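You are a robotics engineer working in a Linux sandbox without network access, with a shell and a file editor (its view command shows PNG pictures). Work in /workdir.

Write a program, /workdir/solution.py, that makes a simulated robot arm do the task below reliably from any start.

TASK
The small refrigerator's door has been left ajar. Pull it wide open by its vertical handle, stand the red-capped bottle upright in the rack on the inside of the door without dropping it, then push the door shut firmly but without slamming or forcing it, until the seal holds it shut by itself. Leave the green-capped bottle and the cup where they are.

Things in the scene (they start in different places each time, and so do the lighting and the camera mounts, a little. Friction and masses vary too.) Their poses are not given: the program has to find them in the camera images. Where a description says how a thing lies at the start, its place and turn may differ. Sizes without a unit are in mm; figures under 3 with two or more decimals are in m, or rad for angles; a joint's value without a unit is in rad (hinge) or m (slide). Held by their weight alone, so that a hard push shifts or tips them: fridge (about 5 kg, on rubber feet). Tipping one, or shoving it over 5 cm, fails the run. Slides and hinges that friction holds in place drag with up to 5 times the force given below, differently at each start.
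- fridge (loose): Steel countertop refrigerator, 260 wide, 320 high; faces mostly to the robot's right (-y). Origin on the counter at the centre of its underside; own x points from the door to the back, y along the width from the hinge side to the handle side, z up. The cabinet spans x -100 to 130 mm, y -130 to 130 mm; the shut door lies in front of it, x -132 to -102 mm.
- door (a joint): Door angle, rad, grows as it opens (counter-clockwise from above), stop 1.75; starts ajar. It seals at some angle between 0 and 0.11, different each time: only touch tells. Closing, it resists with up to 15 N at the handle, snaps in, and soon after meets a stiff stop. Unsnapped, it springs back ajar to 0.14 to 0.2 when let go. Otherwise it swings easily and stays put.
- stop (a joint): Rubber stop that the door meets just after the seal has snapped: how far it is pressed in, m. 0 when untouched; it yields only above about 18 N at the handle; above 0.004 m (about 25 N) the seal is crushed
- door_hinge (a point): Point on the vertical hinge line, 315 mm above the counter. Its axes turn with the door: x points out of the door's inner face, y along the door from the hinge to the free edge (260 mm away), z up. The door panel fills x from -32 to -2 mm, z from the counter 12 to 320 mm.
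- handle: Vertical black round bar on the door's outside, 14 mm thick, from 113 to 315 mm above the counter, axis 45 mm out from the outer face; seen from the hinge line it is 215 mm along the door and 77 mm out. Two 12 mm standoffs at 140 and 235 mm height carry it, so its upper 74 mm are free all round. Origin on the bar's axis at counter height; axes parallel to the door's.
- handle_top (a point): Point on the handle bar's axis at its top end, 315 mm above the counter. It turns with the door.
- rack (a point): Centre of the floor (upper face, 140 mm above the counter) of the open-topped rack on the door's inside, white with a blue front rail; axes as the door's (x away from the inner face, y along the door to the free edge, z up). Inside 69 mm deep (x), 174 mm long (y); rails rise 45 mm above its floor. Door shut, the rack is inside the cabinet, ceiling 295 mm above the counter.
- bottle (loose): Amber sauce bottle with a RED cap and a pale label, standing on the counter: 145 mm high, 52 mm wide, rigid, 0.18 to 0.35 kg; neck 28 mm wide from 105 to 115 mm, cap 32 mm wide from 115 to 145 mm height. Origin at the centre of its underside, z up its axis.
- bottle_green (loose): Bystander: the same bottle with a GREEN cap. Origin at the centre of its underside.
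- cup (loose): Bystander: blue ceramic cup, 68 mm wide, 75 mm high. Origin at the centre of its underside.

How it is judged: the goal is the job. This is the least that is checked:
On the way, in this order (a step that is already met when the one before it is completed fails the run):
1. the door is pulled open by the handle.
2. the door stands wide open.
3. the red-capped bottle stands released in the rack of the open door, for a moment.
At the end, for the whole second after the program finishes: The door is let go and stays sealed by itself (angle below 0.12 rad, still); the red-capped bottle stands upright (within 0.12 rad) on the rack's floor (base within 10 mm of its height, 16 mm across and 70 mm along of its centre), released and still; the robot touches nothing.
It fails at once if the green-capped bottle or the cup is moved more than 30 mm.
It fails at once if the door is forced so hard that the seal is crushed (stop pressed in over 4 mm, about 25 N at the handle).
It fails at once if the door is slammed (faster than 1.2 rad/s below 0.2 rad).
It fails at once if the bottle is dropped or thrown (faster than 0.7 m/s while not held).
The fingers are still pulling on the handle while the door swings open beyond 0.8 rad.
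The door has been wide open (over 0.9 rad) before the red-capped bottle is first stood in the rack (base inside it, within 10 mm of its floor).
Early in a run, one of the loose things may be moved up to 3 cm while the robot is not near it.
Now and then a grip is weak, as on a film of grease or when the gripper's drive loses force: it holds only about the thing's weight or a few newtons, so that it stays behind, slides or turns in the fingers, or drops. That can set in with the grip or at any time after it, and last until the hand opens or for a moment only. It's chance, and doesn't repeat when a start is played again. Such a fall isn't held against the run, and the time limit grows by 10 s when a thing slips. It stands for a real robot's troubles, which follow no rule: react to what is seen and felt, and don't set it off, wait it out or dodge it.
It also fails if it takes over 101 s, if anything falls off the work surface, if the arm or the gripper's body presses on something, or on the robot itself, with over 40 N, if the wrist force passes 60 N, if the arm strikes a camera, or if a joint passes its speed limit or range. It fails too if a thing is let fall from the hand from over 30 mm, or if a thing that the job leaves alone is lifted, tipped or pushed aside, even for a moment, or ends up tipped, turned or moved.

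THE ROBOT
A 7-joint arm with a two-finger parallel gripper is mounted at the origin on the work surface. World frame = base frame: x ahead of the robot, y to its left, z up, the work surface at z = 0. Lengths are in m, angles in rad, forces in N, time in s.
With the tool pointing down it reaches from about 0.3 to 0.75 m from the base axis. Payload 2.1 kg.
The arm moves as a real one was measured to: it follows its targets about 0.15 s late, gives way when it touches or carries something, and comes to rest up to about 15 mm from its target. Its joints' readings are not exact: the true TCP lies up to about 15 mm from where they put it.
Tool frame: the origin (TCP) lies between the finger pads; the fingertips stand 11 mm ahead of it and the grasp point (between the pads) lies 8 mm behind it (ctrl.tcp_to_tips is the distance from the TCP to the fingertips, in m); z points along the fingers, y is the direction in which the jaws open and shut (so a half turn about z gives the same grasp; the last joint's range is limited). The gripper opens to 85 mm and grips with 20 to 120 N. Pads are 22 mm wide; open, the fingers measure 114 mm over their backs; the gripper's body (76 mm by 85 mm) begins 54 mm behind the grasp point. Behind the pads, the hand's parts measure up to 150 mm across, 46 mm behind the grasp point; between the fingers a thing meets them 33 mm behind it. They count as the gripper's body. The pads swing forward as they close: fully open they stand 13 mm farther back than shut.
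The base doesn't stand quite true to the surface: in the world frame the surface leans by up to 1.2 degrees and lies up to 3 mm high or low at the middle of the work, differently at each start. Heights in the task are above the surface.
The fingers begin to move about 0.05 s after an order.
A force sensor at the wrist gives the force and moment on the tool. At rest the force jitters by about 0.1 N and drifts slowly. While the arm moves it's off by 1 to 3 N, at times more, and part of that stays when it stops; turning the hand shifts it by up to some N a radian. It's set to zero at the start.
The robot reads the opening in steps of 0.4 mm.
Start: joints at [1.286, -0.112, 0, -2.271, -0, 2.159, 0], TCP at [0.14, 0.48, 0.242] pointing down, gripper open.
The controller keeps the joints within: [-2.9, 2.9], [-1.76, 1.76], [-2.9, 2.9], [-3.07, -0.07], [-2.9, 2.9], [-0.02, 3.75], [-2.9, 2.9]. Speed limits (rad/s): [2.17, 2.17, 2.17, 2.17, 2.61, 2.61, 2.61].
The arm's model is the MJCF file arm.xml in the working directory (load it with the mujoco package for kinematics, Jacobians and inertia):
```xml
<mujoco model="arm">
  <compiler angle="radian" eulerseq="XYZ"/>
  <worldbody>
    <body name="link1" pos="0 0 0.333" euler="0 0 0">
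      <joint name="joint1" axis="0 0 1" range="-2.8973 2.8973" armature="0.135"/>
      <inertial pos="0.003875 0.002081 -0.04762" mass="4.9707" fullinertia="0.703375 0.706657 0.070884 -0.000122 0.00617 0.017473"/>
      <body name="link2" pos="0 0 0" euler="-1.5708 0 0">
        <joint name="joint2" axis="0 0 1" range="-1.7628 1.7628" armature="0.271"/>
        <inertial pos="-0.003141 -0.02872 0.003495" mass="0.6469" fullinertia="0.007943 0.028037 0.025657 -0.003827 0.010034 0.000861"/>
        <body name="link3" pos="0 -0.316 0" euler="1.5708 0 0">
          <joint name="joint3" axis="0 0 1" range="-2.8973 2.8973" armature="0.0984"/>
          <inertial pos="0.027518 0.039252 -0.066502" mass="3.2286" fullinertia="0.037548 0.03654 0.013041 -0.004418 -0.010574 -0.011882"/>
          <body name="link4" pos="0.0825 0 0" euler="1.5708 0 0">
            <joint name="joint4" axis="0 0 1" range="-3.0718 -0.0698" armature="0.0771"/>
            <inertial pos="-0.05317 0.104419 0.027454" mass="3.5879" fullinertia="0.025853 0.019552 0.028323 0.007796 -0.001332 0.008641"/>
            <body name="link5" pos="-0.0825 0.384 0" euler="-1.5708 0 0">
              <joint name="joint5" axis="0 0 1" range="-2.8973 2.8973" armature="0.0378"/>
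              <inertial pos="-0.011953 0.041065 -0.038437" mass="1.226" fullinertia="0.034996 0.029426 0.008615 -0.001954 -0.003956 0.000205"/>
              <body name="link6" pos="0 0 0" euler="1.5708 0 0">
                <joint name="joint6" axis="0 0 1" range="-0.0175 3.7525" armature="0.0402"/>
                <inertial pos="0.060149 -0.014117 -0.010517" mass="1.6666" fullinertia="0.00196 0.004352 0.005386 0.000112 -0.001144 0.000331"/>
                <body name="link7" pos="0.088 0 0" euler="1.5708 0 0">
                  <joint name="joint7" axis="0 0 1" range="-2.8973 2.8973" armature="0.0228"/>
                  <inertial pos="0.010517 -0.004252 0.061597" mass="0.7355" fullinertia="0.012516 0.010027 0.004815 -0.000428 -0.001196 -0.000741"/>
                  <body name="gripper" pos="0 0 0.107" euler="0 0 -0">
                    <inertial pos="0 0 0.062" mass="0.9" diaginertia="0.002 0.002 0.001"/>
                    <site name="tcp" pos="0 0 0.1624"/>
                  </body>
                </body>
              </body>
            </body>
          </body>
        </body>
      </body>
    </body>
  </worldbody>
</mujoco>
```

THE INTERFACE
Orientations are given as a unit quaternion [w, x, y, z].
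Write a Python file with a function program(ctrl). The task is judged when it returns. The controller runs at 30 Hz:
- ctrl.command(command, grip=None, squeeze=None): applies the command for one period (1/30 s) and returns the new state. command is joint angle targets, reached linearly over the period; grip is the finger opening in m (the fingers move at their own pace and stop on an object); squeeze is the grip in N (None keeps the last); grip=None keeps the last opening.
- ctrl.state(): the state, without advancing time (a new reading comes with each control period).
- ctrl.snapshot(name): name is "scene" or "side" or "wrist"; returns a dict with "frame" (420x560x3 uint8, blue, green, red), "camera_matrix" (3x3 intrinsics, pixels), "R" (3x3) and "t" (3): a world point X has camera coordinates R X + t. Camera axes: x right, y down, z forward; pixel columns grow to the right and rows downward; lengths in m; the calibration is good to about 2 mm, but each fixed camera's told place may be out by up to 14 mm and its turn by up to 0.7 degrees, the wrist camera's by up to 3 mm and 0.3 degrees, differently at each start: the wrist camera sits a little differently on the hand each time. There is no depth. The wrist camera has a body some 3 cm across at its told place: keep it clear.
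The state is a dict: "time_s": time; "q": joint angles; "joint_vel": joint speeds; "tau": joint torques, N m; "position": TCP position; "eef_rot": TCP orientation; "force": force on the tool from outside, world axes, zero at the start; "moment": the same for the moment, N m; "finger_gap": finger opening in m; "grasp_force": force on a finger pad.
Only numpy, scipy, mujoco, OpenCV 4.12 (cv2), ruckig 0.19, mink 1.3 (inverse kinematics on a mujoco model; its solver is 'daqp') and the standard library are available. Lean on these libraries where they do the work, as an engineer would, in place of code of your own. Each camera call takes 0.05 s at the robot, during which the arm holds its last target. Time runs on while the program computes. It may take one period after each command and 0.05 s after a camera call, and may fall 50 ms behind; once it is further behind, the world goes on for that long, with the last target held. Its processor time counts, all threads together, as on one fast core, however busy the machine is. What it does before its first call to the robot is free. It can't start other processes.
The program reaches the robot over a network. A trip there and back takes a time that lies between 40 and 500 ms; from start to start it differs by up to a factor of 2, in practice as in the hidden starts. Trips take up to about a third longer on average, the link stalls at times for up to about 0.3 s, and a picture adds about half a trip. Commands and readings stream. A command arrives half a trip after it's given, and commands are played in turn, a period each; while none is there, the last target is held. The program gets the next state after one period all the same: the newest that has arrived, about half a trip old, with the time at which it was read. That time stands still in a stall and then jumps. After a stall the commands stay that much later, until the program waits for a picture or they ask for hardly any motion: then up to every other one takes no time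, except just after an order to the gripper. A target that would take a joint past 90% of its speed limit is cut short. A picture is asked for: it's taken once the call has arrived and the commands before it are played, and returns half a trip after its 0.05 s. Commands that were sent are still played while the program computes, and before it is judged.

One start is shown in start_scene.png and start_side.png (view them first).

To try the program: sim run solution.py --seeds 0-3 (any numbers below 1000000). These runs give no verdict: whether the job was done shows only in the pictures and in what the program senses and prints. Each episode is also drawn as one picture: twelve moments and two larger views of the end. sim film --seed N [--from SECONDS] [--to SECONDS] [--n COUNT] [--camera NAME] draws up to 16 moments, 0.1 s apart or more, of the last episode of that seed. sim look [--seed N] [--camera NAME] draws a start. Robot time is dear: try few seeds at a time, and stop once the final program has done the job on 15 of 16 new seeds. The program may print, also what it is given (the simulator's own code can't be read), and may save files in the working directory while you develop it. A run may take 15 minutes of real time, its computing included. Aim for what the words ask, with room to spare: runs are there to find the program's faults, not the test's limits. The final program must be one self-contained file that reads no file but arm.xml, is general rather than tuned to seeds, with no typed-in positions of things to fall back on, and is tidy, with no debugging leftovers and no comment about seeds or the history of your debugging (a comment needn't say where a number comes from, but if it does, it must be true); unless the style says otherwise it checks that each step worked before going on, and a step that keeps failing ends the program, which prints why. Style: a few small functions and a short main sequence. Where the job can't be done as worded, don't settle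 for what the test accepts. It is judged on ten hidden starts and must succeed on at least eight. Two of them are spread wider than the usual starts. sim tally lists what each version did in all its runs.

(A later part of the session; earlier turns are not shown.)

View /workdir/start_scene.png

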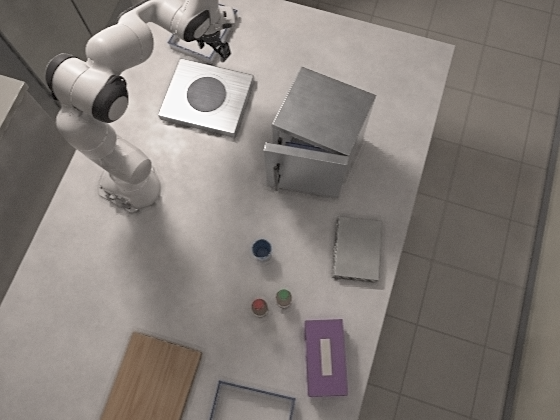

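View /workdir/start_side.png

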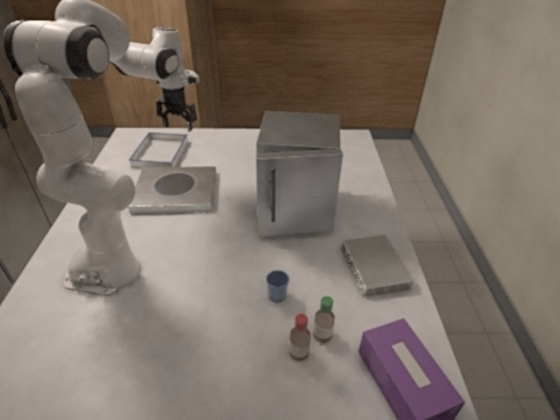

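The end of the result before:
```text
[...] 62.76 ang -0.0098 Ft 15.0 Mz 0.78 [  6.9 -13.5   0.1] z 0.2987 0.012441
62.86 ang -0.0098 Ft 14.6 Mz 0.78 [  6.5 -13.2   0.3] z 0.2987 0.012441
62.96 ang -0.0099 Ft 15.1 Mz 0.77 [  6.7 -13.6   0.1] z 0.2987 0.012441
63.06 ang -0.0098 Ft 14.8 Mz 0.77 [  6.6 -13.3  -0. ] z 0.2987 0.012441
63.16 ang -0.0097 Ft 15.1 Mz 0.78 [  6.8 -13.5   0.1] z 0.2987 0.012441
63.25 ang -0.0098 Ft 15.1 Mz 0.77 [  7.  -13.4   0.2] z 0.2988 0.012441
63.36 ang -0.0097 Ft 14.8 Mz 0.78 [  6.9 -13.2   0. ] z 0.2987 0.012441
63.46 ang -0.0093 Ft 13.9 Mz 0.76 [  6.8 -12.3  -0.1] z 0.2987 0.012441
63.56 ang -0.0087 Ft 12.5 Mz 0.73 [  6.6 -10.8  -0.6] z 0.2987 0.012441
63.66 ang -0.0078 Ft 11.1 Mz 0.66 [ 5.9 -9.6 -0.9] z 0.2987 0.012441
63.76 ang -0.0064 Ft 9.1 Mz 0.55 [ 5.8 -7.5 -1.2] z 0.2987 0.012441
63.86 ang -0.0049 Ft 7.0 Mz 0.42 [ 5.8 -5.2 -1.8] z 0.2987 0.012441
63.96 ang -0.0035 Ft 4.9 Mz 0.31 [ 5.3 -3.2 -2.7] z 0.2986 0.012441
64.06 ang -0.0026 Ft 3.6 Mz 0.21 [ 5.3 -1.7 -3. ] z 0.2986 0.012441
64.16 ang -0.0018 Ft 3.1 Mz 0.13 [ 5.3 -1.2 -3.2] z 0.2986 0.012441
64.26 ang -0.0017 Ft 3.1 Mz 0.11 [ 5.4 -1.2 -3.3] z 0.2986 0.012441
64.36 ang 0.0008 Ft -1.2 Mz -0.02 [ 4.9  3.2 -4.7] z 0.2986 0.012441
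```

```bash
cd /workdir; python - <<'E'
s=open('a_head.py').read()
s=s.replace("BUMP = 12.0","FLANGE_TO_TCP = 0.1624\nBUMP = 12.0")
s=s.replace('''

class Failure''','''
# How the job is done.
WIDE_OPEN, LEAST_OPEN, SEALED = 1.5, 1.1, 0.125  # door angles
ABOVE_ALL = 0.385                               # grasp point height that clears the fridge
CAP_GRIP = 0.133                                # grasp point height above the bottle's foot
LEAN = 0.25                                     # keeps the gripper's body off the door at the rack
PUSH_LIMITS = (17.5, 19.0, 20.0)                # N at the handle, for each try at sealing


class Failure''')
s=s.replace('''    def on_door(''','''    @property
    def handle(self):
        return self.on_door(HANDLE)

    def angle_at(self, point):
        """The door angle that puts the handle at a point."""
        return self.angle + heading(self.from_door(point)) - heading(HANDLE)

    def on_door(''').replace("BODY_RADIUS = 0.026\n","")
open('a_head.py','w').write(s)
s=open('b_vis.py').read()
s=s.replace('''def tint(''','''def measure_handle(view, fridge):
    """The handle's foot, from the dark ball at its top in a close picture."""
    ball = (HANDLE_TOP - HANDLE_WIDTH / 2) * UP
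    expected = fridge.handle + ball
    radius = view.K[0, 0] * HANDLE_WIDTH / 2 / (view.R @ expected + view.t)[2]
    centres = view.project(expected) + np.mgrid[-28:29, -28:29].reshape(2, -1).T
    image, ring = cv2.GaussianBlur(view.grey, (0, 0), 0.8), circle(24)[:, :2]
    outside, inside = (sample(image, centres[:, None] + (radius + d) * ring) for d in (1.5, -1.5))
    score = np.tanh((outside - inside) / 0.2).mean(axis=1)
    if score.max() < 0.4:
        raise Failure("the handle is not where it was expected")
    return view.lift(centres[score.argmax()], expected[2]) - ball


def tint(''')
s=s.replace('''    turns = np.linspace(0, 2 * np.pi, 36, endpoint=False)
    ring = np.column_stack([np.cos(turns), np.sin(turns), 0 * turns])
''','''    ring = circle(36)
''').replace('''def sides(''','''def circle(count):
    turns = np.linspace(0, 2 * np.pi, count, endpoint=False)
    return np.column_stack([np.cos(turns), np.sin(turns), 0 * turns])


def sides(''')
s=s.replace("    return fit.x, np.sqrt(np.mean(fit.fun ** 2))\n",'''    if abs(fit.x[2] - ground) > 0.025 or np.sqrt(np.mean(fit.fun ** 2)) > 2:
        raise Failure("the red-capped bottle is not standing there")
    return fit.x
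''').replace("most strongly coloured patch that lies on the counter","most strongly coloured patch")
open('b_vis.py','w').write(s)
s=open('c_mot.py').read()
s=s.replace('''    def wrench(self):
        """Force and moment, averaged over a moment."""
        readings = []
        for _ in range(5):
            self.step()
            readings.append([self.state["force"], self.state["moment"]])
        return np.mean(readings, axis=0)
''','''    def look(self):
        """A wrist picture, taken at rest."""
        self.rest()
        return View(self.ctrl, "wrist")
''')
s=s.replace('''    def fingers(self''','''    def withdraw(self, opening):
        """Let go and rise clear of everything."""
        self.fingers(opening)
        self.rise(ABOVE_ALL, 0.2)

    def fingers(self''')
open('c_mot.py','w').write(s)
E
cat > d_task.py <<'E'
# ---------------------------------------------------------------- the door

def survey(arm, fridge, spread=0.025):
    """Look down on the door, update `fridge` from the picture and return the picture."""
    target = fridge.on_door([0, 0.13, TOP])
    pose = hand_pose(target, max(fridge.door_yaw - np.pi, -1.6), 0.15)
    pose[3:5] += 0.25 * target[:2] / np.linalg.norm(target[:2])  # tilting outward adds reach
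    pose[:3] -= hand_axes(pose) @ (CAMERA_ON_HAND + 0.33 * UP)
    arm.move(pose)
    view = arm.look()
    for spread, doubt in ((spread, 0.18), (0.1, 0.6)):
        found, fit = refine_fridge(view, search_fridge(
            view, fridge.hinge, spread, (fridge.yaw - doubt / 2, fridge.yaw + doubt / 2),
            (max(fridge.angle - doubt, -0.02), fridge.angle + doubt)))
        if fit > 0.75:
            fridge.hinge, fridge.yaw, fridge.angle = found.hinge, found.yaw, found.angle
            report(arm, f"the door stands at {fridge.angle:.3f} rad")
            return view
    raise Failure("the fridge's door cannot be made out")


def handle_pose(fridge, angle):
    """The grasp on the handle's top. The jaws are skewed so that they, not friction alone, drive it."""
    door = replace(fridge, angle=angle)
    return hand_pose(door.handle + 0.297 * UP, door.door_yaw - 0.44, -0.2)


def lost_handle(arm):
    return not 0.6 * HANDLE_WIDTH < arm.gap < 1.5 * HANDLE_WIDTH


def grasp_handle(arm, fridge):
    arm.step(grip=0.05)
    arm.move(raised(handle_pose(fridge, fridge.angle), 0.075))
    fridge.hinge = fridge.hinge + measure_handle(arm.look(), fridge) - fridge.handle
    arm.approach(handle_pose(fridge, fridge.angle))
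    arm.fingers(0.0, 60)
    if lost_handle(arm):
        raise Failure("the fingers missed the handle")


def swing(arm, fridge, angle):
    """Swing the door, held by its handle, to an angle."""
    bumped = arm.bump_guard(20)
    cut_short = arm.follow([handle_pose(fridge, a) for a in np.linspace(fridge.angle, angle, 13)[1:]],
                           0.11, until=lambda: lost_handle(arm) or bumped())
    fridge.angle = fridge.angle_at(arm.point)
    if cut_short:
        raise Failure("the handle slipped out" if lost_handle(arm) else "the door is blocked")
    arm.rest()
    fridge.angle = fridge.angle_at(arm.point)


def closing_force(arm, fridge):
    """The hand's turning effort about the hinge, as a force at the handle that shuts the door."""
    sensor = arm.state["position"] - FLANGE_TO_TCP * arm.axes[:, 2]
    moment = np.cross(sensor - fridge.hinge, arm.state["force"]) + arm.state["moment"]
    return moment[2] / np.linalg.norm(HANDLE)


def press_home(arm, fridge, limit):
    """Push, ever slower as the force grows, until the seal snaps in or the force reaches `limit`."""
    forces = deque(maxlen=6)
    for _ in range(forces.maxlen):
        arm.step()
        forces.append(closing_force(arm, fridge))
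    zero, target = np.mean(forces), fridge.angle_at(arm.pose[:3])
    peak, peak_angle = 0.0, fridge.angle
    while target > -0.25 and peak < limit and not lost_handle(arm):
        forces.append(closing_force(arm, fridge))
        force, fridge.angle = np.mean(list(forces)[-3:]) - zero, fridge.angle_at(arm.point)
        if force > peak:
            peak, peak_angle = force, fridge.angle
        if peak > 6 and force < peak - 2.5 and fridge.angle < peak_angle - 0.015:
            report(arm, f"the seal snapped in at {peak:.1f} N")
            return
        target -= DT * np.clip(0.001 * (limit + 3 - force), 0.003, 0.018) / np.linalg.norm(HANDLE)
        arm.aim(handle_pose(fridge, target))
        arm.step()
    report(arm, f"no snap felt up to {peak:.1f} N")


def work_door(arm, fridge, angle, push_limit=None):
    """One try at swinging the door, and pressing it home if asked; ends with a look at the result."""
    try:
        grasp_handle(arm, fridge)
        swing(arm, fridge, angle)
        if push_limit:
            press_home(arm, fridge, push_limit)
    except Failure as failure:
        report(arm, failure)
    arm.relax()
    arm.withdraw(0.05)
    survey(arm, fridge)


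def open_door(arm, fridge):
    def within_reach(angle):
        door = replace(fridge, angle=angle)
        return np.linalg.norm(door.handle[:2]) < 0.76 and door.door_yaw < 3.12

    goal = max(filter(within_reach, np.linspace(LEAST_OPEN, WIDE_OPEN, 21)), default=LEAST_OPEN)
    for _ in range(3):
        work_door(arm, fridge, goal)
        if fridge.angle > goal - 0.15:
            return
    raise Failure("the door would not open")


def shut_door(arm, fridge):
    for limit in PUSH_LIMITS:
        work_door(arm, fridge, min(fridge.angle, 0.2), limit)
        if fridge.angle < SEALED:
            return
    raise Failure("the door would not seal")


# ---------------------------------------------------------------- the bottle

def grasp_yaw(point, fridge, other_bottle):
    """The hand's yaw that keeps it clear of the door and the other bottle on its way down to `point`."""
    posts = [(fridge.on_door([-0.017, y, TOP]), 0.018) for y in np.linspace(0, 0.25, 14)]
    posts += [(fridge.on_door(RACK + [RACK_DEPTH / 2, y, RAIL_HEIGHT]), 0.006)
              for y in np.linspace(-RACK_LENGTH / 2, RACK_LENGTH / 2, 7)]
    posts += [(fridge.handle + HANDLE_TOP * UP, HANDLE_WIDTH / 2), (other_bottle + CAP_TOP * UP, 0.022)]
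    tops, radii = map(np.array, zip(*posts))

    def clearance(yaw):
        offsets = (point + HAND_SPHERES[:, :3] @ hand_axes(hand_pose(point, yaw, LEAN)).T)[:, None] - tops
        offsets[..., 2] = np.maximum(offsets[..., 2], 0)
        return (np.linalg.norm(offsets, axis=2) - radii - HAND_SPHERES[:, 3:]).min()

    yaw = max(heading(point) + np.linspace(-2.0, 2.0, 41),
              key=lambda yaw: min(clearance(yaw), 0.04) - 0.003 * abs(yaw - heading(point)))
    if clearance(yaw) < 0:
        raise Failure("there is no room for the hand at the bottle")
    return yaw


def lost_bottle(arm):
    return not 1.5 * CAP_RADIUS < arm.gap < 2.5 * CAP_RADIUS


def pick_bottle(arm, fridge):
    """Grip the red cap. Returns the grasp point's offset from the bottle's foot, in the hand's axes."""
    ground, scene = fridge.hinge[2], View(arm.ctrl, "scene")
    foot = locate_cap(scene, "red", ground)
    to_green = locate_cap(scene, "green", ground) - foot
    arm.step(grip=0.06)
    arm.move(hand_pose(foot + ABOVE_ALL * UP, heading(foot), LEAN))
    foot = locate_cap(arm.look(), "red", ground)
    yaw = grasp_yaw(foot + CAP_GRIP * UP, fridge, foot + to_green)
    arm.move(hand_pose(foot + 0.36 * UP, yaw, LEAN))
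    arm.move(hand_pose(foot + 0.195 * UP, yaw, LEAN), 0.18)
    foot = measure_bottle(arm.look(), ground)
    arm.approach(hand_pose(foot + CAP_GRIP * UP, yaw, LEAN))
    hold = (arm.point - foot) @ hand_axes(arm.pose)
    arm.fingers(0.0, 80)
    if lost_bottle(arm):
        raise Failure("the fingers missed the cap")
    return hold * [1, 0, 1]  # the jaws centre it sideways


def carry(arm, poses, speed):
    bumped = arm.bump_guard(BUMP)
    if arm.follow(poses, speed, until=lambda: lost_bottle(arm) or bumped()):
        raise Failure("the bottle slipped out" if lost_bottle(arm) else "the bottle bumped into something")


def lower_until_touch(arm, pose):
    """Go slowly down to a pose, or until the bottle stands on something."""
    hanging = arm.state["force"][2]

    def touching():
        return arm.state["force"][2] - hanging > 3.5 or lost_bottle(arm)

    while arm.move(pose, 0.03, trim=True, until=touching):
        arm.rest()
        if touching():
            break
    arm.relax()


def place_bottle(arm, fridge, hold):
    """Carry the bottle round the door's edge and stand it on the rack's floor."""
    def pose_for(foot):
        pose = hand_pose(foot, fridge.door_yaw - np.pi, LEAN)
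        pose[:3] += hand_axes(pose) @ hold
        return pose

    hover = RAIL_HEIGHT + 0.035
    end, corner = (pose_for(fridge.on_door([x, y, RACK[2] + hover]))
                   for x, y in ((RACK[0] + 0.012, RACK[1]), (0.16, 0.38)))
    start = raised(arm.pose, end[2] - arm.pose[2])
    carry(arm, np.linspace(arm.pose, start, 7)[1:], 0.2)
    s = np.linspace(0, 1, 13)[1:, None]
    carry(arm, (1 - s) ** 2 * start + 2 * s * (1 - s) * corner + s ** 2 * end, 0.25)
    for nearer in (0.0, 0.004, 0.008):
        floor = pose_for(measure_rack(arm.look(), fridge) - nearer * rot_z(fridge.door_yaw)[:, 0])
        arm.approach(raised(floor, hover - 0.005))
        lower_until_touch(arm, raised(floor, -0.015))
        if lost_bottle(arm):
            raise Failure("the bottle slipped out")
        if arm.point[2] < floor[2] + RAIL_HEIGHT - 0.012:
            return
        report(arm, "the bottle met the rail")
        carry(arm, np.linspace(arm.pose, raised(floor, hover), 4)[1:], 0.1)
    raise Failure("the bottle will not go into the rack")


def stands_in_rack(view, fridge):
    try:
        foot = measure_bottle(view, fridge.hinge[2] + RACK[2])
    except Failure:
        return False
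    return np.all(np.abs(fridge.from_door(foot) - RACK) < [0.018, 0.07, 0.02])


def stow_bottle(arm, fridge):
    for _ in range(3):
        hold = None
        try:
            hold = pick_bottle(arm, fridge)
            place_bottle(arm, fridge, hold)
        except Failure as failure:
            if hold is not None and not lost_bottle(arm):
                raise  # letting go here would drop it
            report(arm, failure)
            arm.relax()
        arm.withdraw(0.06)
        if stands_in_rack(survey(arm, fridge), fridge):
            report(arm, "the bottle stands in the rack")
            return
    raise Failure("the bottle could not be stood in the rack")


# ---------------------------------------------------------------- the job

def report(arm, message):
    print(f"{arm.state['time_s']:5.1f} s: {message}")


def find_fridge(arm):
    """Search the work area from the overhead camera, then measure from close by."""
    scene = View(arm.ctrl, "scene")
    arm.rise(0.45)
    fridge = search_fridge(scene, np.array([0.6, 0.25, 0.0]), 0.25,
                           (np.pi / 2 - 0.6, np.pi / 2 + 0.6), (0.1, 0.7))
    survey(arm, fridge, spread=0.08)
    return fridge


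def program(ctrl):
    arm = Arm(ctrl)
    try:
        fridge = find_fridge(arm)
        open_door(arm, fridge)
        stow_bottle(arm, fridge)
        shut_door(arm, fridge)
        report(arm, "done: the door is sealed with the bottle inside")
    except Failure as failure:
        report(arm, f"stopped: {failure}")
E
python - <<'E'
s=open('/workdir/c_mot.py').read()
a=s.index("    def yield_to_contact"); b=s.index("    def move(")
s=s[:a]+s[b:]
s=s.replace("self.yield_to_contact()","self.relax()")
s=s.replace('''    def step(self''','''    def aim(self, pose):
        self.q, self.pose = self.solve(pose, self.q), pose

    def step(self''')
a=s.index("    def rise("); b=s.index("    def rest(")
s=s[:a]+'''    def rise(self, height, speed=0.3):
        """Go straight up, if the grasp point is below `height`."""
        if self.pose[2] < height:
            self.move(raised(self.pose, height - self.pose[2]), speed)

    def approach(self, pose):
        """Move slowly to a pose, and trim until the hand is really there."""
        bumped = self.bump_guard(8)
        self.move(pose, 0.08, trim=True, until=bumped)
        for _ in range(60):
            if bumped():
                self.relax()
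                raise Failure(f"the hand touched something at {self.point.round(2)}")
            tilt = np.linalg.norm(self.axes[:, 2] - hand_axes(pose)[:, 2])
            if np.linalg.norm(self.point - pose[:3]) < 0.0018 and tilt < 0.012:
                break
            self.step(trim=True)

    def relax(self):
        """Take the load off the hand by making the place where it is its target."""
        self.rest()
        here = np.array([*self.point, *self.pose[3:]])
        for pose in np.linspace(self.pose, here, 11)[1:]:
            self.aim(pose)
            self.step()

'''+s[b:]
s=s.replace('''    def wait(self, seconds, **options):
        for _ in range(round(seconds / DT)):
            self.step(**options)

''','').replace('''        self.wait(0.3)
        for _ in range(45):
            if np.abs(self.state["joint_vel"]).max() < 0.04:
                break
            self.step()
''','''        for k in range(50):
            self.step()
            if k > 7 and np.abs(self.state["joint_vel"]).max() < 0.05:
                break
''')
open('/workdir/c_mot.py','w').write(s)
E
cat > z_rec.py <<'E'

import pickle as _p, time as _t
_L=dict(steps=[],marks=[],shots=[],calls=[])
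def DBG(n,x=None):
    if isinstance(x,Fridge): x=('F',x.hinge,x.yaw,x.angle)
    _L['marks'].append((n,len(_L['steps']),len(_L['shots'])-1,x))
class _Rec:
    def __init__(s,c): s.c=c
    def state(s): return s.c.state()
    def command(s,q,grip=None,squeeze=None):
        r=s.c.command(q,grip,squeeze); _L['steps'].append((np.array(q),grip,r)); return r
    def snapshot(s,n):
        r=s.c.snapshot(n); _L['shots'].append((n,r,len(_L['steps']))); return r
def _wrap(name,after,before=None):
    f=globals()[name]
    def g(*a,**k):
        if before: before(a)
        try: r=f(*a,**k)
        except Failure: DBG('FAIL '+name); raise
        after(a,r); return r
    globals()[name]=g
def _r(x): return (np.array(x)*1000).round(1)
_wrap('refine_fridge',lambda a,r:(DBG('survey',r[0]),print('      fit %.2f'%r[1],_r(r[0].hinge),round(r[0].yaw,3))))
_wrap('measure_handle',lambda a,r:(DBG('handle',replace(a[1],hinge=a[1].hinge+r-a[1].handle)),print('      handle',_r(r-a[1].handle))))
_wrap('measure_bottle',lambda a,r:(DBG('cap',r),print('      bottle',_r(r),_r(r[2]-a[1]))))
_wrap('measure_rack',lambda a,r:(DBG('rack',a[1]),print('      rack',_r(a[1].from_door(r)))))
_wrap('press_home',lambda a,r:DBG('pushed',a[1]),lambda a:DBG('push',a[1]))
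_wrap('grasp_handle',lambda a,r:print('      gripped',a[0].state['time_s'],_r(a[0].point-a[0].pose[:3]),a[0].state['force'].round(1)))
_wrap('swing',lambda a,r:print('      swung',a[0].state['time_s'],a[0].state['force'].round(1)))
_wrap('pick_bottle',lambda a,r:print('      picked',a[0].state['time_s'],_r(r),a[0].pose[5].round(2),a[0].state['force'].round(1)))
_wrap('lower_until_touch',lambda a,r:print('      touch',a[0].state['time_s'],_r(a[0].point-a[1][:3]-.015*UP),a[0].state['force'].round(1)))
_wrap('stands_in_rack',lambda a,r:print('      in rack',r,_r(a[1].from_door(locate_cap(a[0],'red',a[1].hinge[2]+.14))) if r else ''))
_prog=program
def program(ctrl):
    try: _prog(_Rec(ctrl))
    finally:
        n=f'data/r{_t.time_ns()}.pkl'; print(n); _p.dump(_L,open(n,'wb'))
E
cat > mk.sh <<'E'
cat a_head.py b_vis.py c_mot.py d_task.py > solution.py; cat solution.py z_rec.py > t.py
E
sh mk.sh; sim run t.py --seeds 2-3
```

```text
seed 2: ran (6.42 s, 0.9 s of it while the program computed)
  peaks (forces smoothed over 0.04 s; joint_speed as a share of its limit): {'wrist_N': 2.45, 'joint_speed': 0.46}
  printed:
          fit 0.61 [690.6 151.9  11.1] 1.363
          fit 0.58 [690.5 151.8  11.1] 1.363
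      4.4 s: stopped: the fridge's door cannot be made out
    data/r1799222539449990168.pkl
seed 3: ran (20.39 s, 0.98 s of it while the program computed)
  peaks (forces smoothed over 0.04 s; joint_speed as a share of its limit): {'wrist_N': 7.18, 'joint_speed': 0.73}
  printed:
          fit 0.97 [577.4 326.3   4.1] 1.506
      3.9 s: the door stands at 0.249 rad
          handle [ 0.4 13.4 -0. ]
          gripped 10.5083 [-0.7  0.8 -0.6] [-0.2 -0.6  2.6]
          swung 13.875 [-2.1 -1.   6.2]
          fit 0.75 [573.3 322.5   7.5] 1.516
          fit 0.75 [573.3 322.5   7.5] 1.516
     18.4 s: stopped: the fridge's door cannot be made out
    data/r1799222552624602803.pkl
seed 2 drawn, picture: /workdir/pics/film_19_2.png
seed 3 drawn, picture: /workdir/pics/film_19_3.png
2 run
```

```bash
cd /workdir; python -c "
exec(open('dev.py').read());sheet(load(-2),scale=2,cols=1,out='pics/a.png');sheet(load(-1),scale=2,cols=1,out='pics/b.png')
a=cv2.imread('pics/a.png');b=cv2.imread('pics/b.png')
cv2.imwrite('pics/m.png',np.vstack([np.hstack([a[:640],b[:640]]),np.hstack([b[840:1480],b[1680:2320]])]))"
```

View /workdir/pics/m.png

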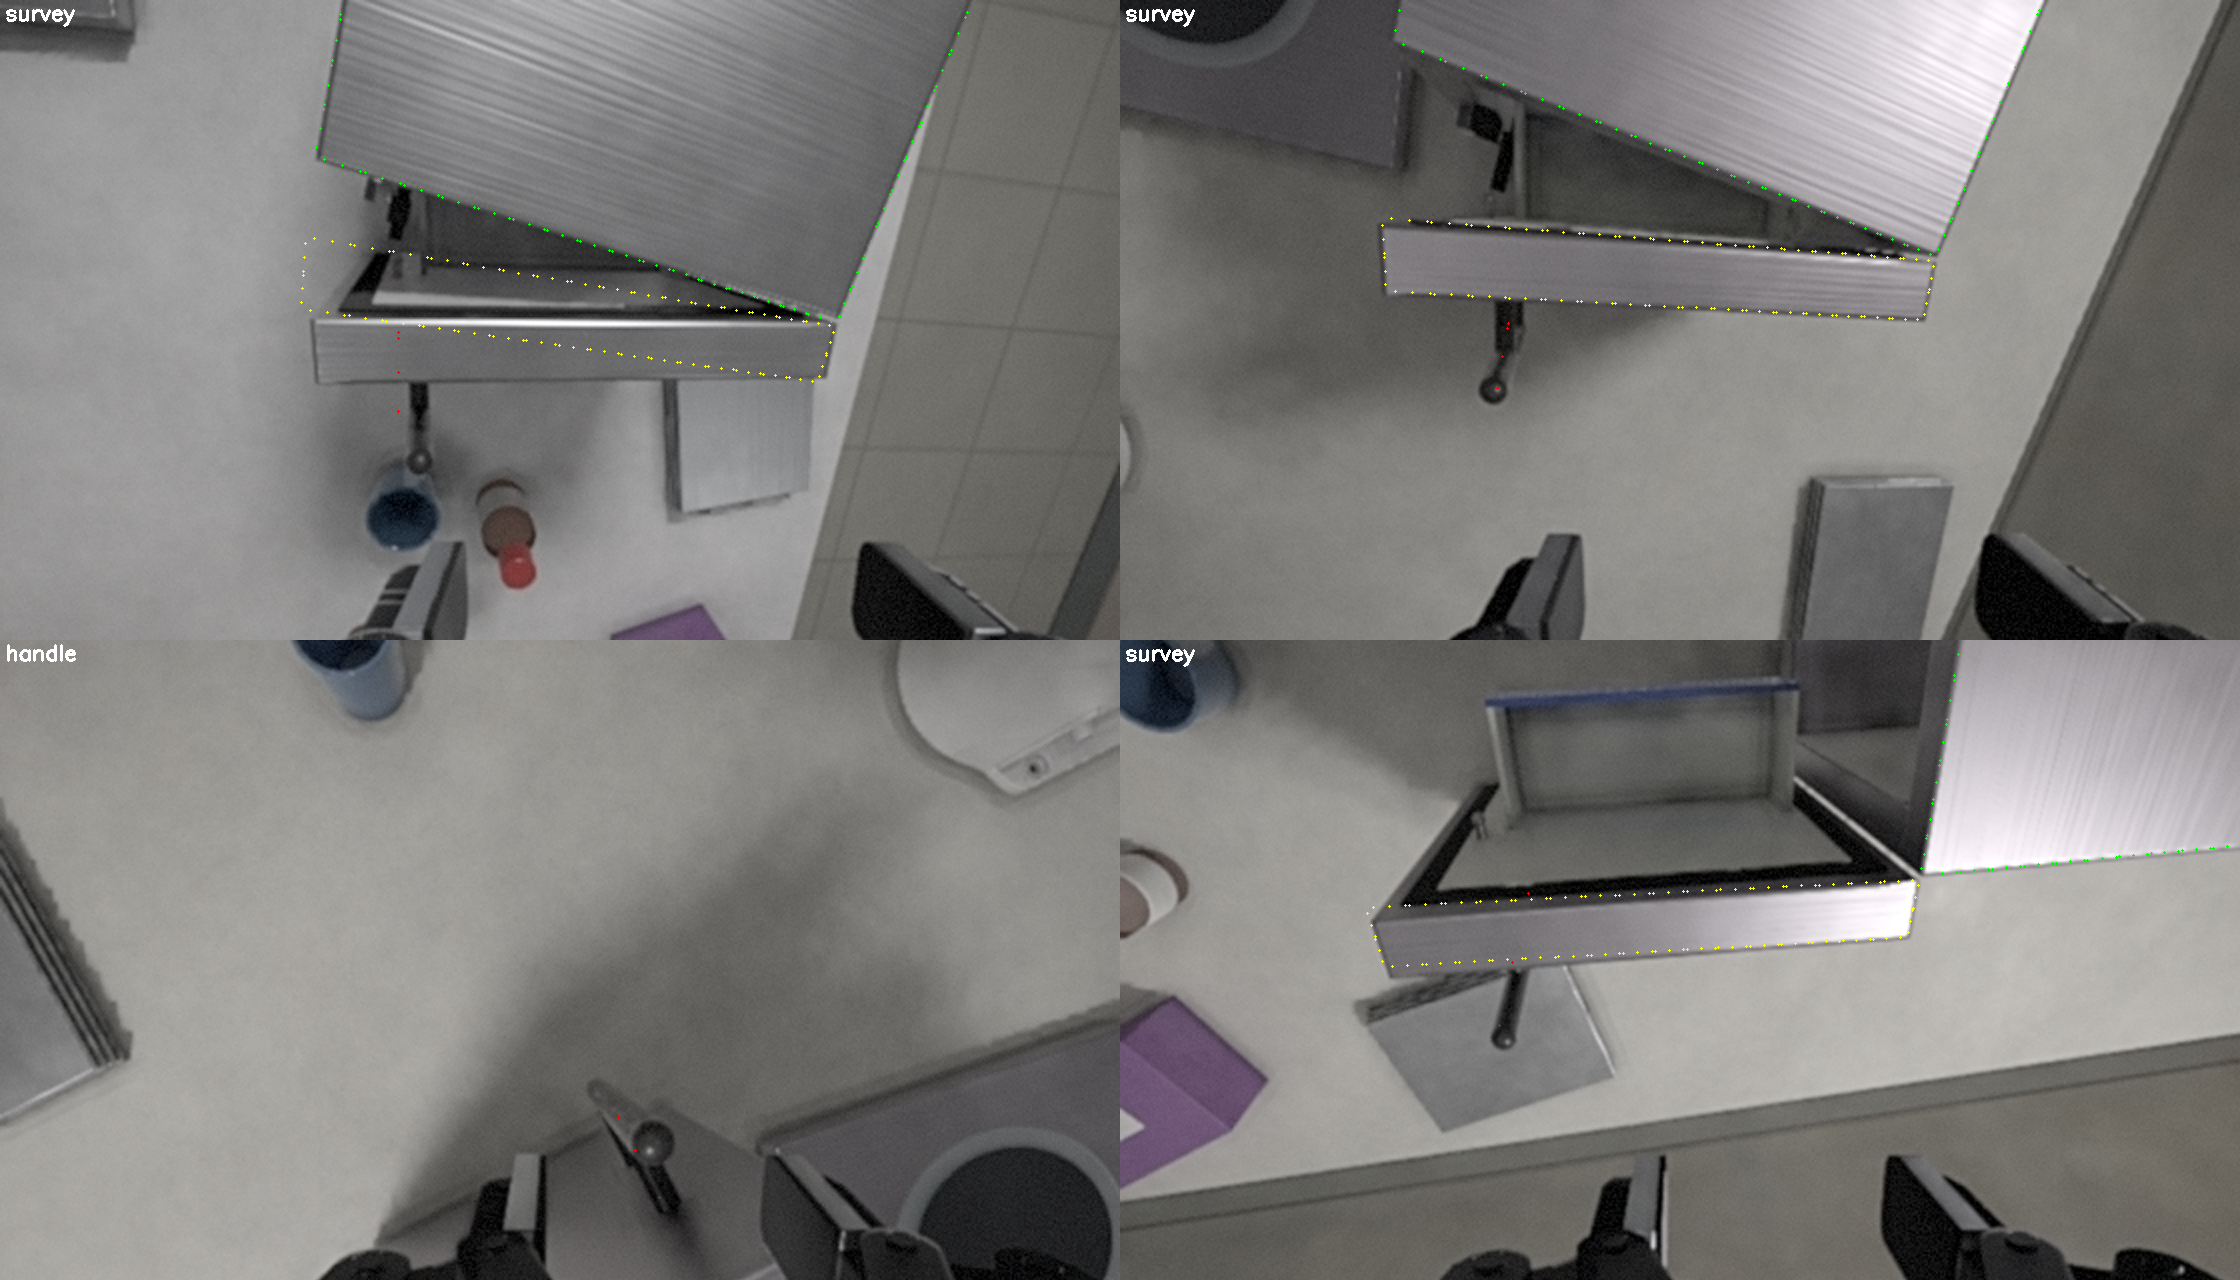

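```bash
cd /workdir; python - <<'E'
s=open('b_vis.py').read()
a=s.index("def refine_fridge"); b=s.index("def tint(")
s=s[:a]+'''def edge_profiles(view, runs, reach):
    """The contrast across each run of pixels, for sideways steps of up to `reach` pixels."""
    along = runs[..., -1, :] - runs[..., 0, :]
    normal = along[..., ::-1] * [1, -1] / np.linalg.norm(along, axis=-1, keepdims=True)
    steps = np.arange(-reach, reach + 0.1, 0.5)
    probes = runs[..., None, :, :] + steps[:, None, None] * normal[..., None, None, :]
    seen = sample(view.clear, probes[..., [0, -1], 4, :]).min(axis=-1, keepdims=True) > 0.9
    return normal, steps, seen * np.abs(np.gradient(sample(view.grey, probes).mean(axis=-1), 0.5, axis=-1))


def fit_outlines(view, start, reaches):
    """Pull the outlines onto the picture's edges. Also returns the share of the door's that fit."""
    cabinet, panel = outline_pieces(CABINET), outline_pieces(PANEL)
    x = prior = np.array([*start.hinge, start.yaw, start.angle])

    def pixels(x):
        fridge = Fridge(x[:3], *x[3:])
        return view.project(np.concatenate([fridge.on_door(panel), fridge.on_cabinet(cabinet)]))

    for reach in reaches:
        normal, steps, contrast = edge_profiles(view, pixels(x), reach)
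        contrast = np.tanh(contrast / 0.05)
        best = (contrast * np.exp(-(steps / reach) ** 2)).argmax(axis=1)
        found, weight = pixels(x)[:, 4] + steps[best, None] * normal, np.sqrt(contrast.max(axis=1))

        def misfit(x):
            off = ((pixels(x)[:, 4] - found) * normal).sum(axis=1)
            return np.concatenate([weight * off, (x - prior) / [0.02, 0.02, 0.01, 0.05, 0.1]])

        fit = least_squares(misfit, x, loss="cauchy", f_scale=reach / 4, x_scale=0.01, xtol=1e-5)
        x = fit.x
    good = (weight > 0.4) & (np.abs(fit.fun[:len(weight)]) < 2 * weight)
    return Fridge(x[:3], *x[3:]), good[:len(panel)].mean()


def ball_score(view, centres):
    """How much the picture looks like the dark rim of the handle's ball end at each point."""
    ring = circle(24)[:, :2]
    radii = view.K[0, 0] * HANDLE_WIDTH / 2 / (centres @ view.R[2] + view.t[2])
    outside, inside = (sample(view.grey, view.project(centres)[:, None] + (radii[:, None, None] + d) * ring)
                       for d in (1.3, -1.3))
    return np.tanh((outside - inside) / 0.06).mean(axis=1)


def refine_fridge(view, fridge):
    """Fit the outlines; then try all nearby door angles, as its seal offers false edges, and fit again."""
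    fridge, _ = fit_outlines(view, fridge, (12, 8, 5))
    doors = [replace(fridge, angle=fridge.angle + turn) for turn in np.arange(-0.2, 0.2, 0.005)]
    panel = outline_pieces(PANEL)
    contrast = edge_profiles(view, view.project(np.array([door.on_door(panel) for door in doors])), 1.5)[2]
    balls = np.array([door.handle + BALL for door in doors])[:, None] + 0.0015 * circle(6)
    score = np.tanh(contrast.max(axis=2) / 0.03).mean(axis=1)
    score += 0.3 * ball_score(view, balls.reshape(-1, 3)).reshape(len(doors), -1).max(axis=1)
    return fit_outlines(view, doors[score.argmax()], (4, 3))


def measure_handle(view, fridge):
    """The handle's foot, from the ball at its top in a close picture."""
    shifts = 0.0005 * np.mgrid[-32:33, -32:33, 0:1].reshape(3, -1).T
    score = ball_score(view, fridge.handle + BALL + shifts)
    if score.max() < 0.6:
        raise Failure("the handle is not where it was expected")
    return fridge.handle + shifts[score.argmax()]


'''+s[b:]
s=s.replace('''        self.grey = np.log(cv2.cvtColor(self.frame, cv2.COLOR_BGR2GRAY).astype(np.float32) + 20)
''','''        grey = cv2.cvtColor(self.frame, cv2.COLOR_BGR2GRAY).astype(np.float32)
        self.grey = np.log(cv2.GaussianBlur(grey, (0, 0), 0.7) + 20)
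''')
open('b_vis.py','w').write(s)
s=open('a_head.py').read()
s=s.replace("RACK = np","BALL = (HANDLE_TOP - HANDLE_WIDTH / 2) * UP     # the centre of the handle's round end\nRACK = np")
open('a_head.py','w').write(s)
E
cat > reg.py <<'E'
exec(open('dev.py').read())
import sys
rng=np.random.default_rng(0); ims=[]
for fi,fn in list(enumerate(sorted(glob.glob('data/r*.pkl'))))[int(sys.argv[1]):]:
    L=pickle.load(open(fn,'rb')); done=set()
    for n,i,k,x in L['marks']:
        if k in done or (fi==0 and k>3): continue
        done.add(k)
        if n=='survey':
            v=V(L['shots'][k][1]); f=Fridge(*x[1:]); R=[]
            f=refine_fridge(v,f)[0]; t=time.process_time()
            for j in range(4):
                g=Fridge(f.hinge+rng.uniform(-1,1,3)*[.03,.03,.012],f.yaw+rng.uniform(-.04,.04),f.angle+rng.uniform(-.1,.1))
                h=search_fridge(v,g.hinge,.08,(g.yaw-.09,g.yaw+.09),(max(g.angle-.18,-.02),g.angle+.18))
                r,q=refine_fridge(v,h); R.append([*r.handle,r.angle,q,h.angle-r.angle,np.linalg.norm((h.hinge-r.hinge)[:2])])
            R=np.array(R); print(fi,k,R.mean(0)[:4],'ptp',np.ptp(R,axis=0)[:4],'q %.2f'%R[:,4].min(),'search err',np.abs(R[:,5:]).max(0),'t %.2f'%((time.process_time()-t)/4))
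            ims.append(draw(v,r,1)[:280,60:500])
        if n=='handle':
            v=V(L['shots'][k][1]); f=Fridge(*x[1:])
            sh=0.0005 * np.mgrid[-40:41, -40:41, 0:1].reshape(3, -1).T; sc=ball_score(v,f.handle+BALL+sh); b=sh[sc.argmax()]
            print('   handle',b,sc.max(),sc[np.linalg.norm(sh-b,axis=1)>.004].max())
while len(ims)%4: ims.append(0*ims[0])
cv2.imwrite('pics/m.png',np.vstack([np.hstack(ims[k:k+4]) for k in range(0,len(ims),4)]))
E
python reg.py 0
```

View /workdir/pics/m.png

```text
0 1 [0.4488 0.078  0.0037 0.3189] ptp [0.0005 0.0006 0.0013 0.0033] q 1.00 search err [0.0904 0.0081] t 0.11
0 3 [ 0.6754 -0.0028  0.0057  1.4131] ptp [0.0006 0.0005 0.002  0.0108] q 1.00 search err [0.132  0.0065] t 0.12
1 1 [0.4488 0.078  0.0047 0.3216] ptp [0.0024 0.0021 0.0032 0.0103] q 1.00 search err [0.0373 0.0044] t 0.11
1 3 [ 0.6757 -0.0027  0.0055  1.4171] ptp [0.0014 0.0006 0.0019 0.0158] q 1.00 search err [0.1011 0.0052] t 0.11
2 1 [0.4479 0.0785 0.0039 0.3173] ptp [0.0015 0.001  0.0031 0.0099] q 1.00 search err [0.0517 0.0044] t 0.11
2 3 [ 0.6755 -0.0027  0.0059  1.4144] ptp [0.0004 0.0001 0.0007 0.0072] q 1.00 search err [0.0523 0.0053] t 0.12
2 10 [ 0.6777 -0.0021  0.0064  1.4225] ptp [0.0004 0.0002 0.0003 0.0027] q 1.00 search err [0.0826 0.0061] t 0.12
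3 1 [0.479  0.0694 0.0102 0.2312] ptp [0.0008 0.0019 0.0033 0.0085] q 1.00 search err [0.1275 0.0053] t 0.11
4 1 [0.3787 0.2107 0.0051 0.2441] ptp [0.0018 0.0014 0.0043 0.0231] q 1.00 search err [0.0309 0.0066] t 0.11
   handle [-0.0005  0.0025  0.    ] 0.88719815 0.7875344
4 3 [0.6341 0.1023 0.0078 1.5681] ptp [0.0011 0.001  0.0021 0.0173] q 1.00 search err [0.0609 0.006 ] t 0.12
```

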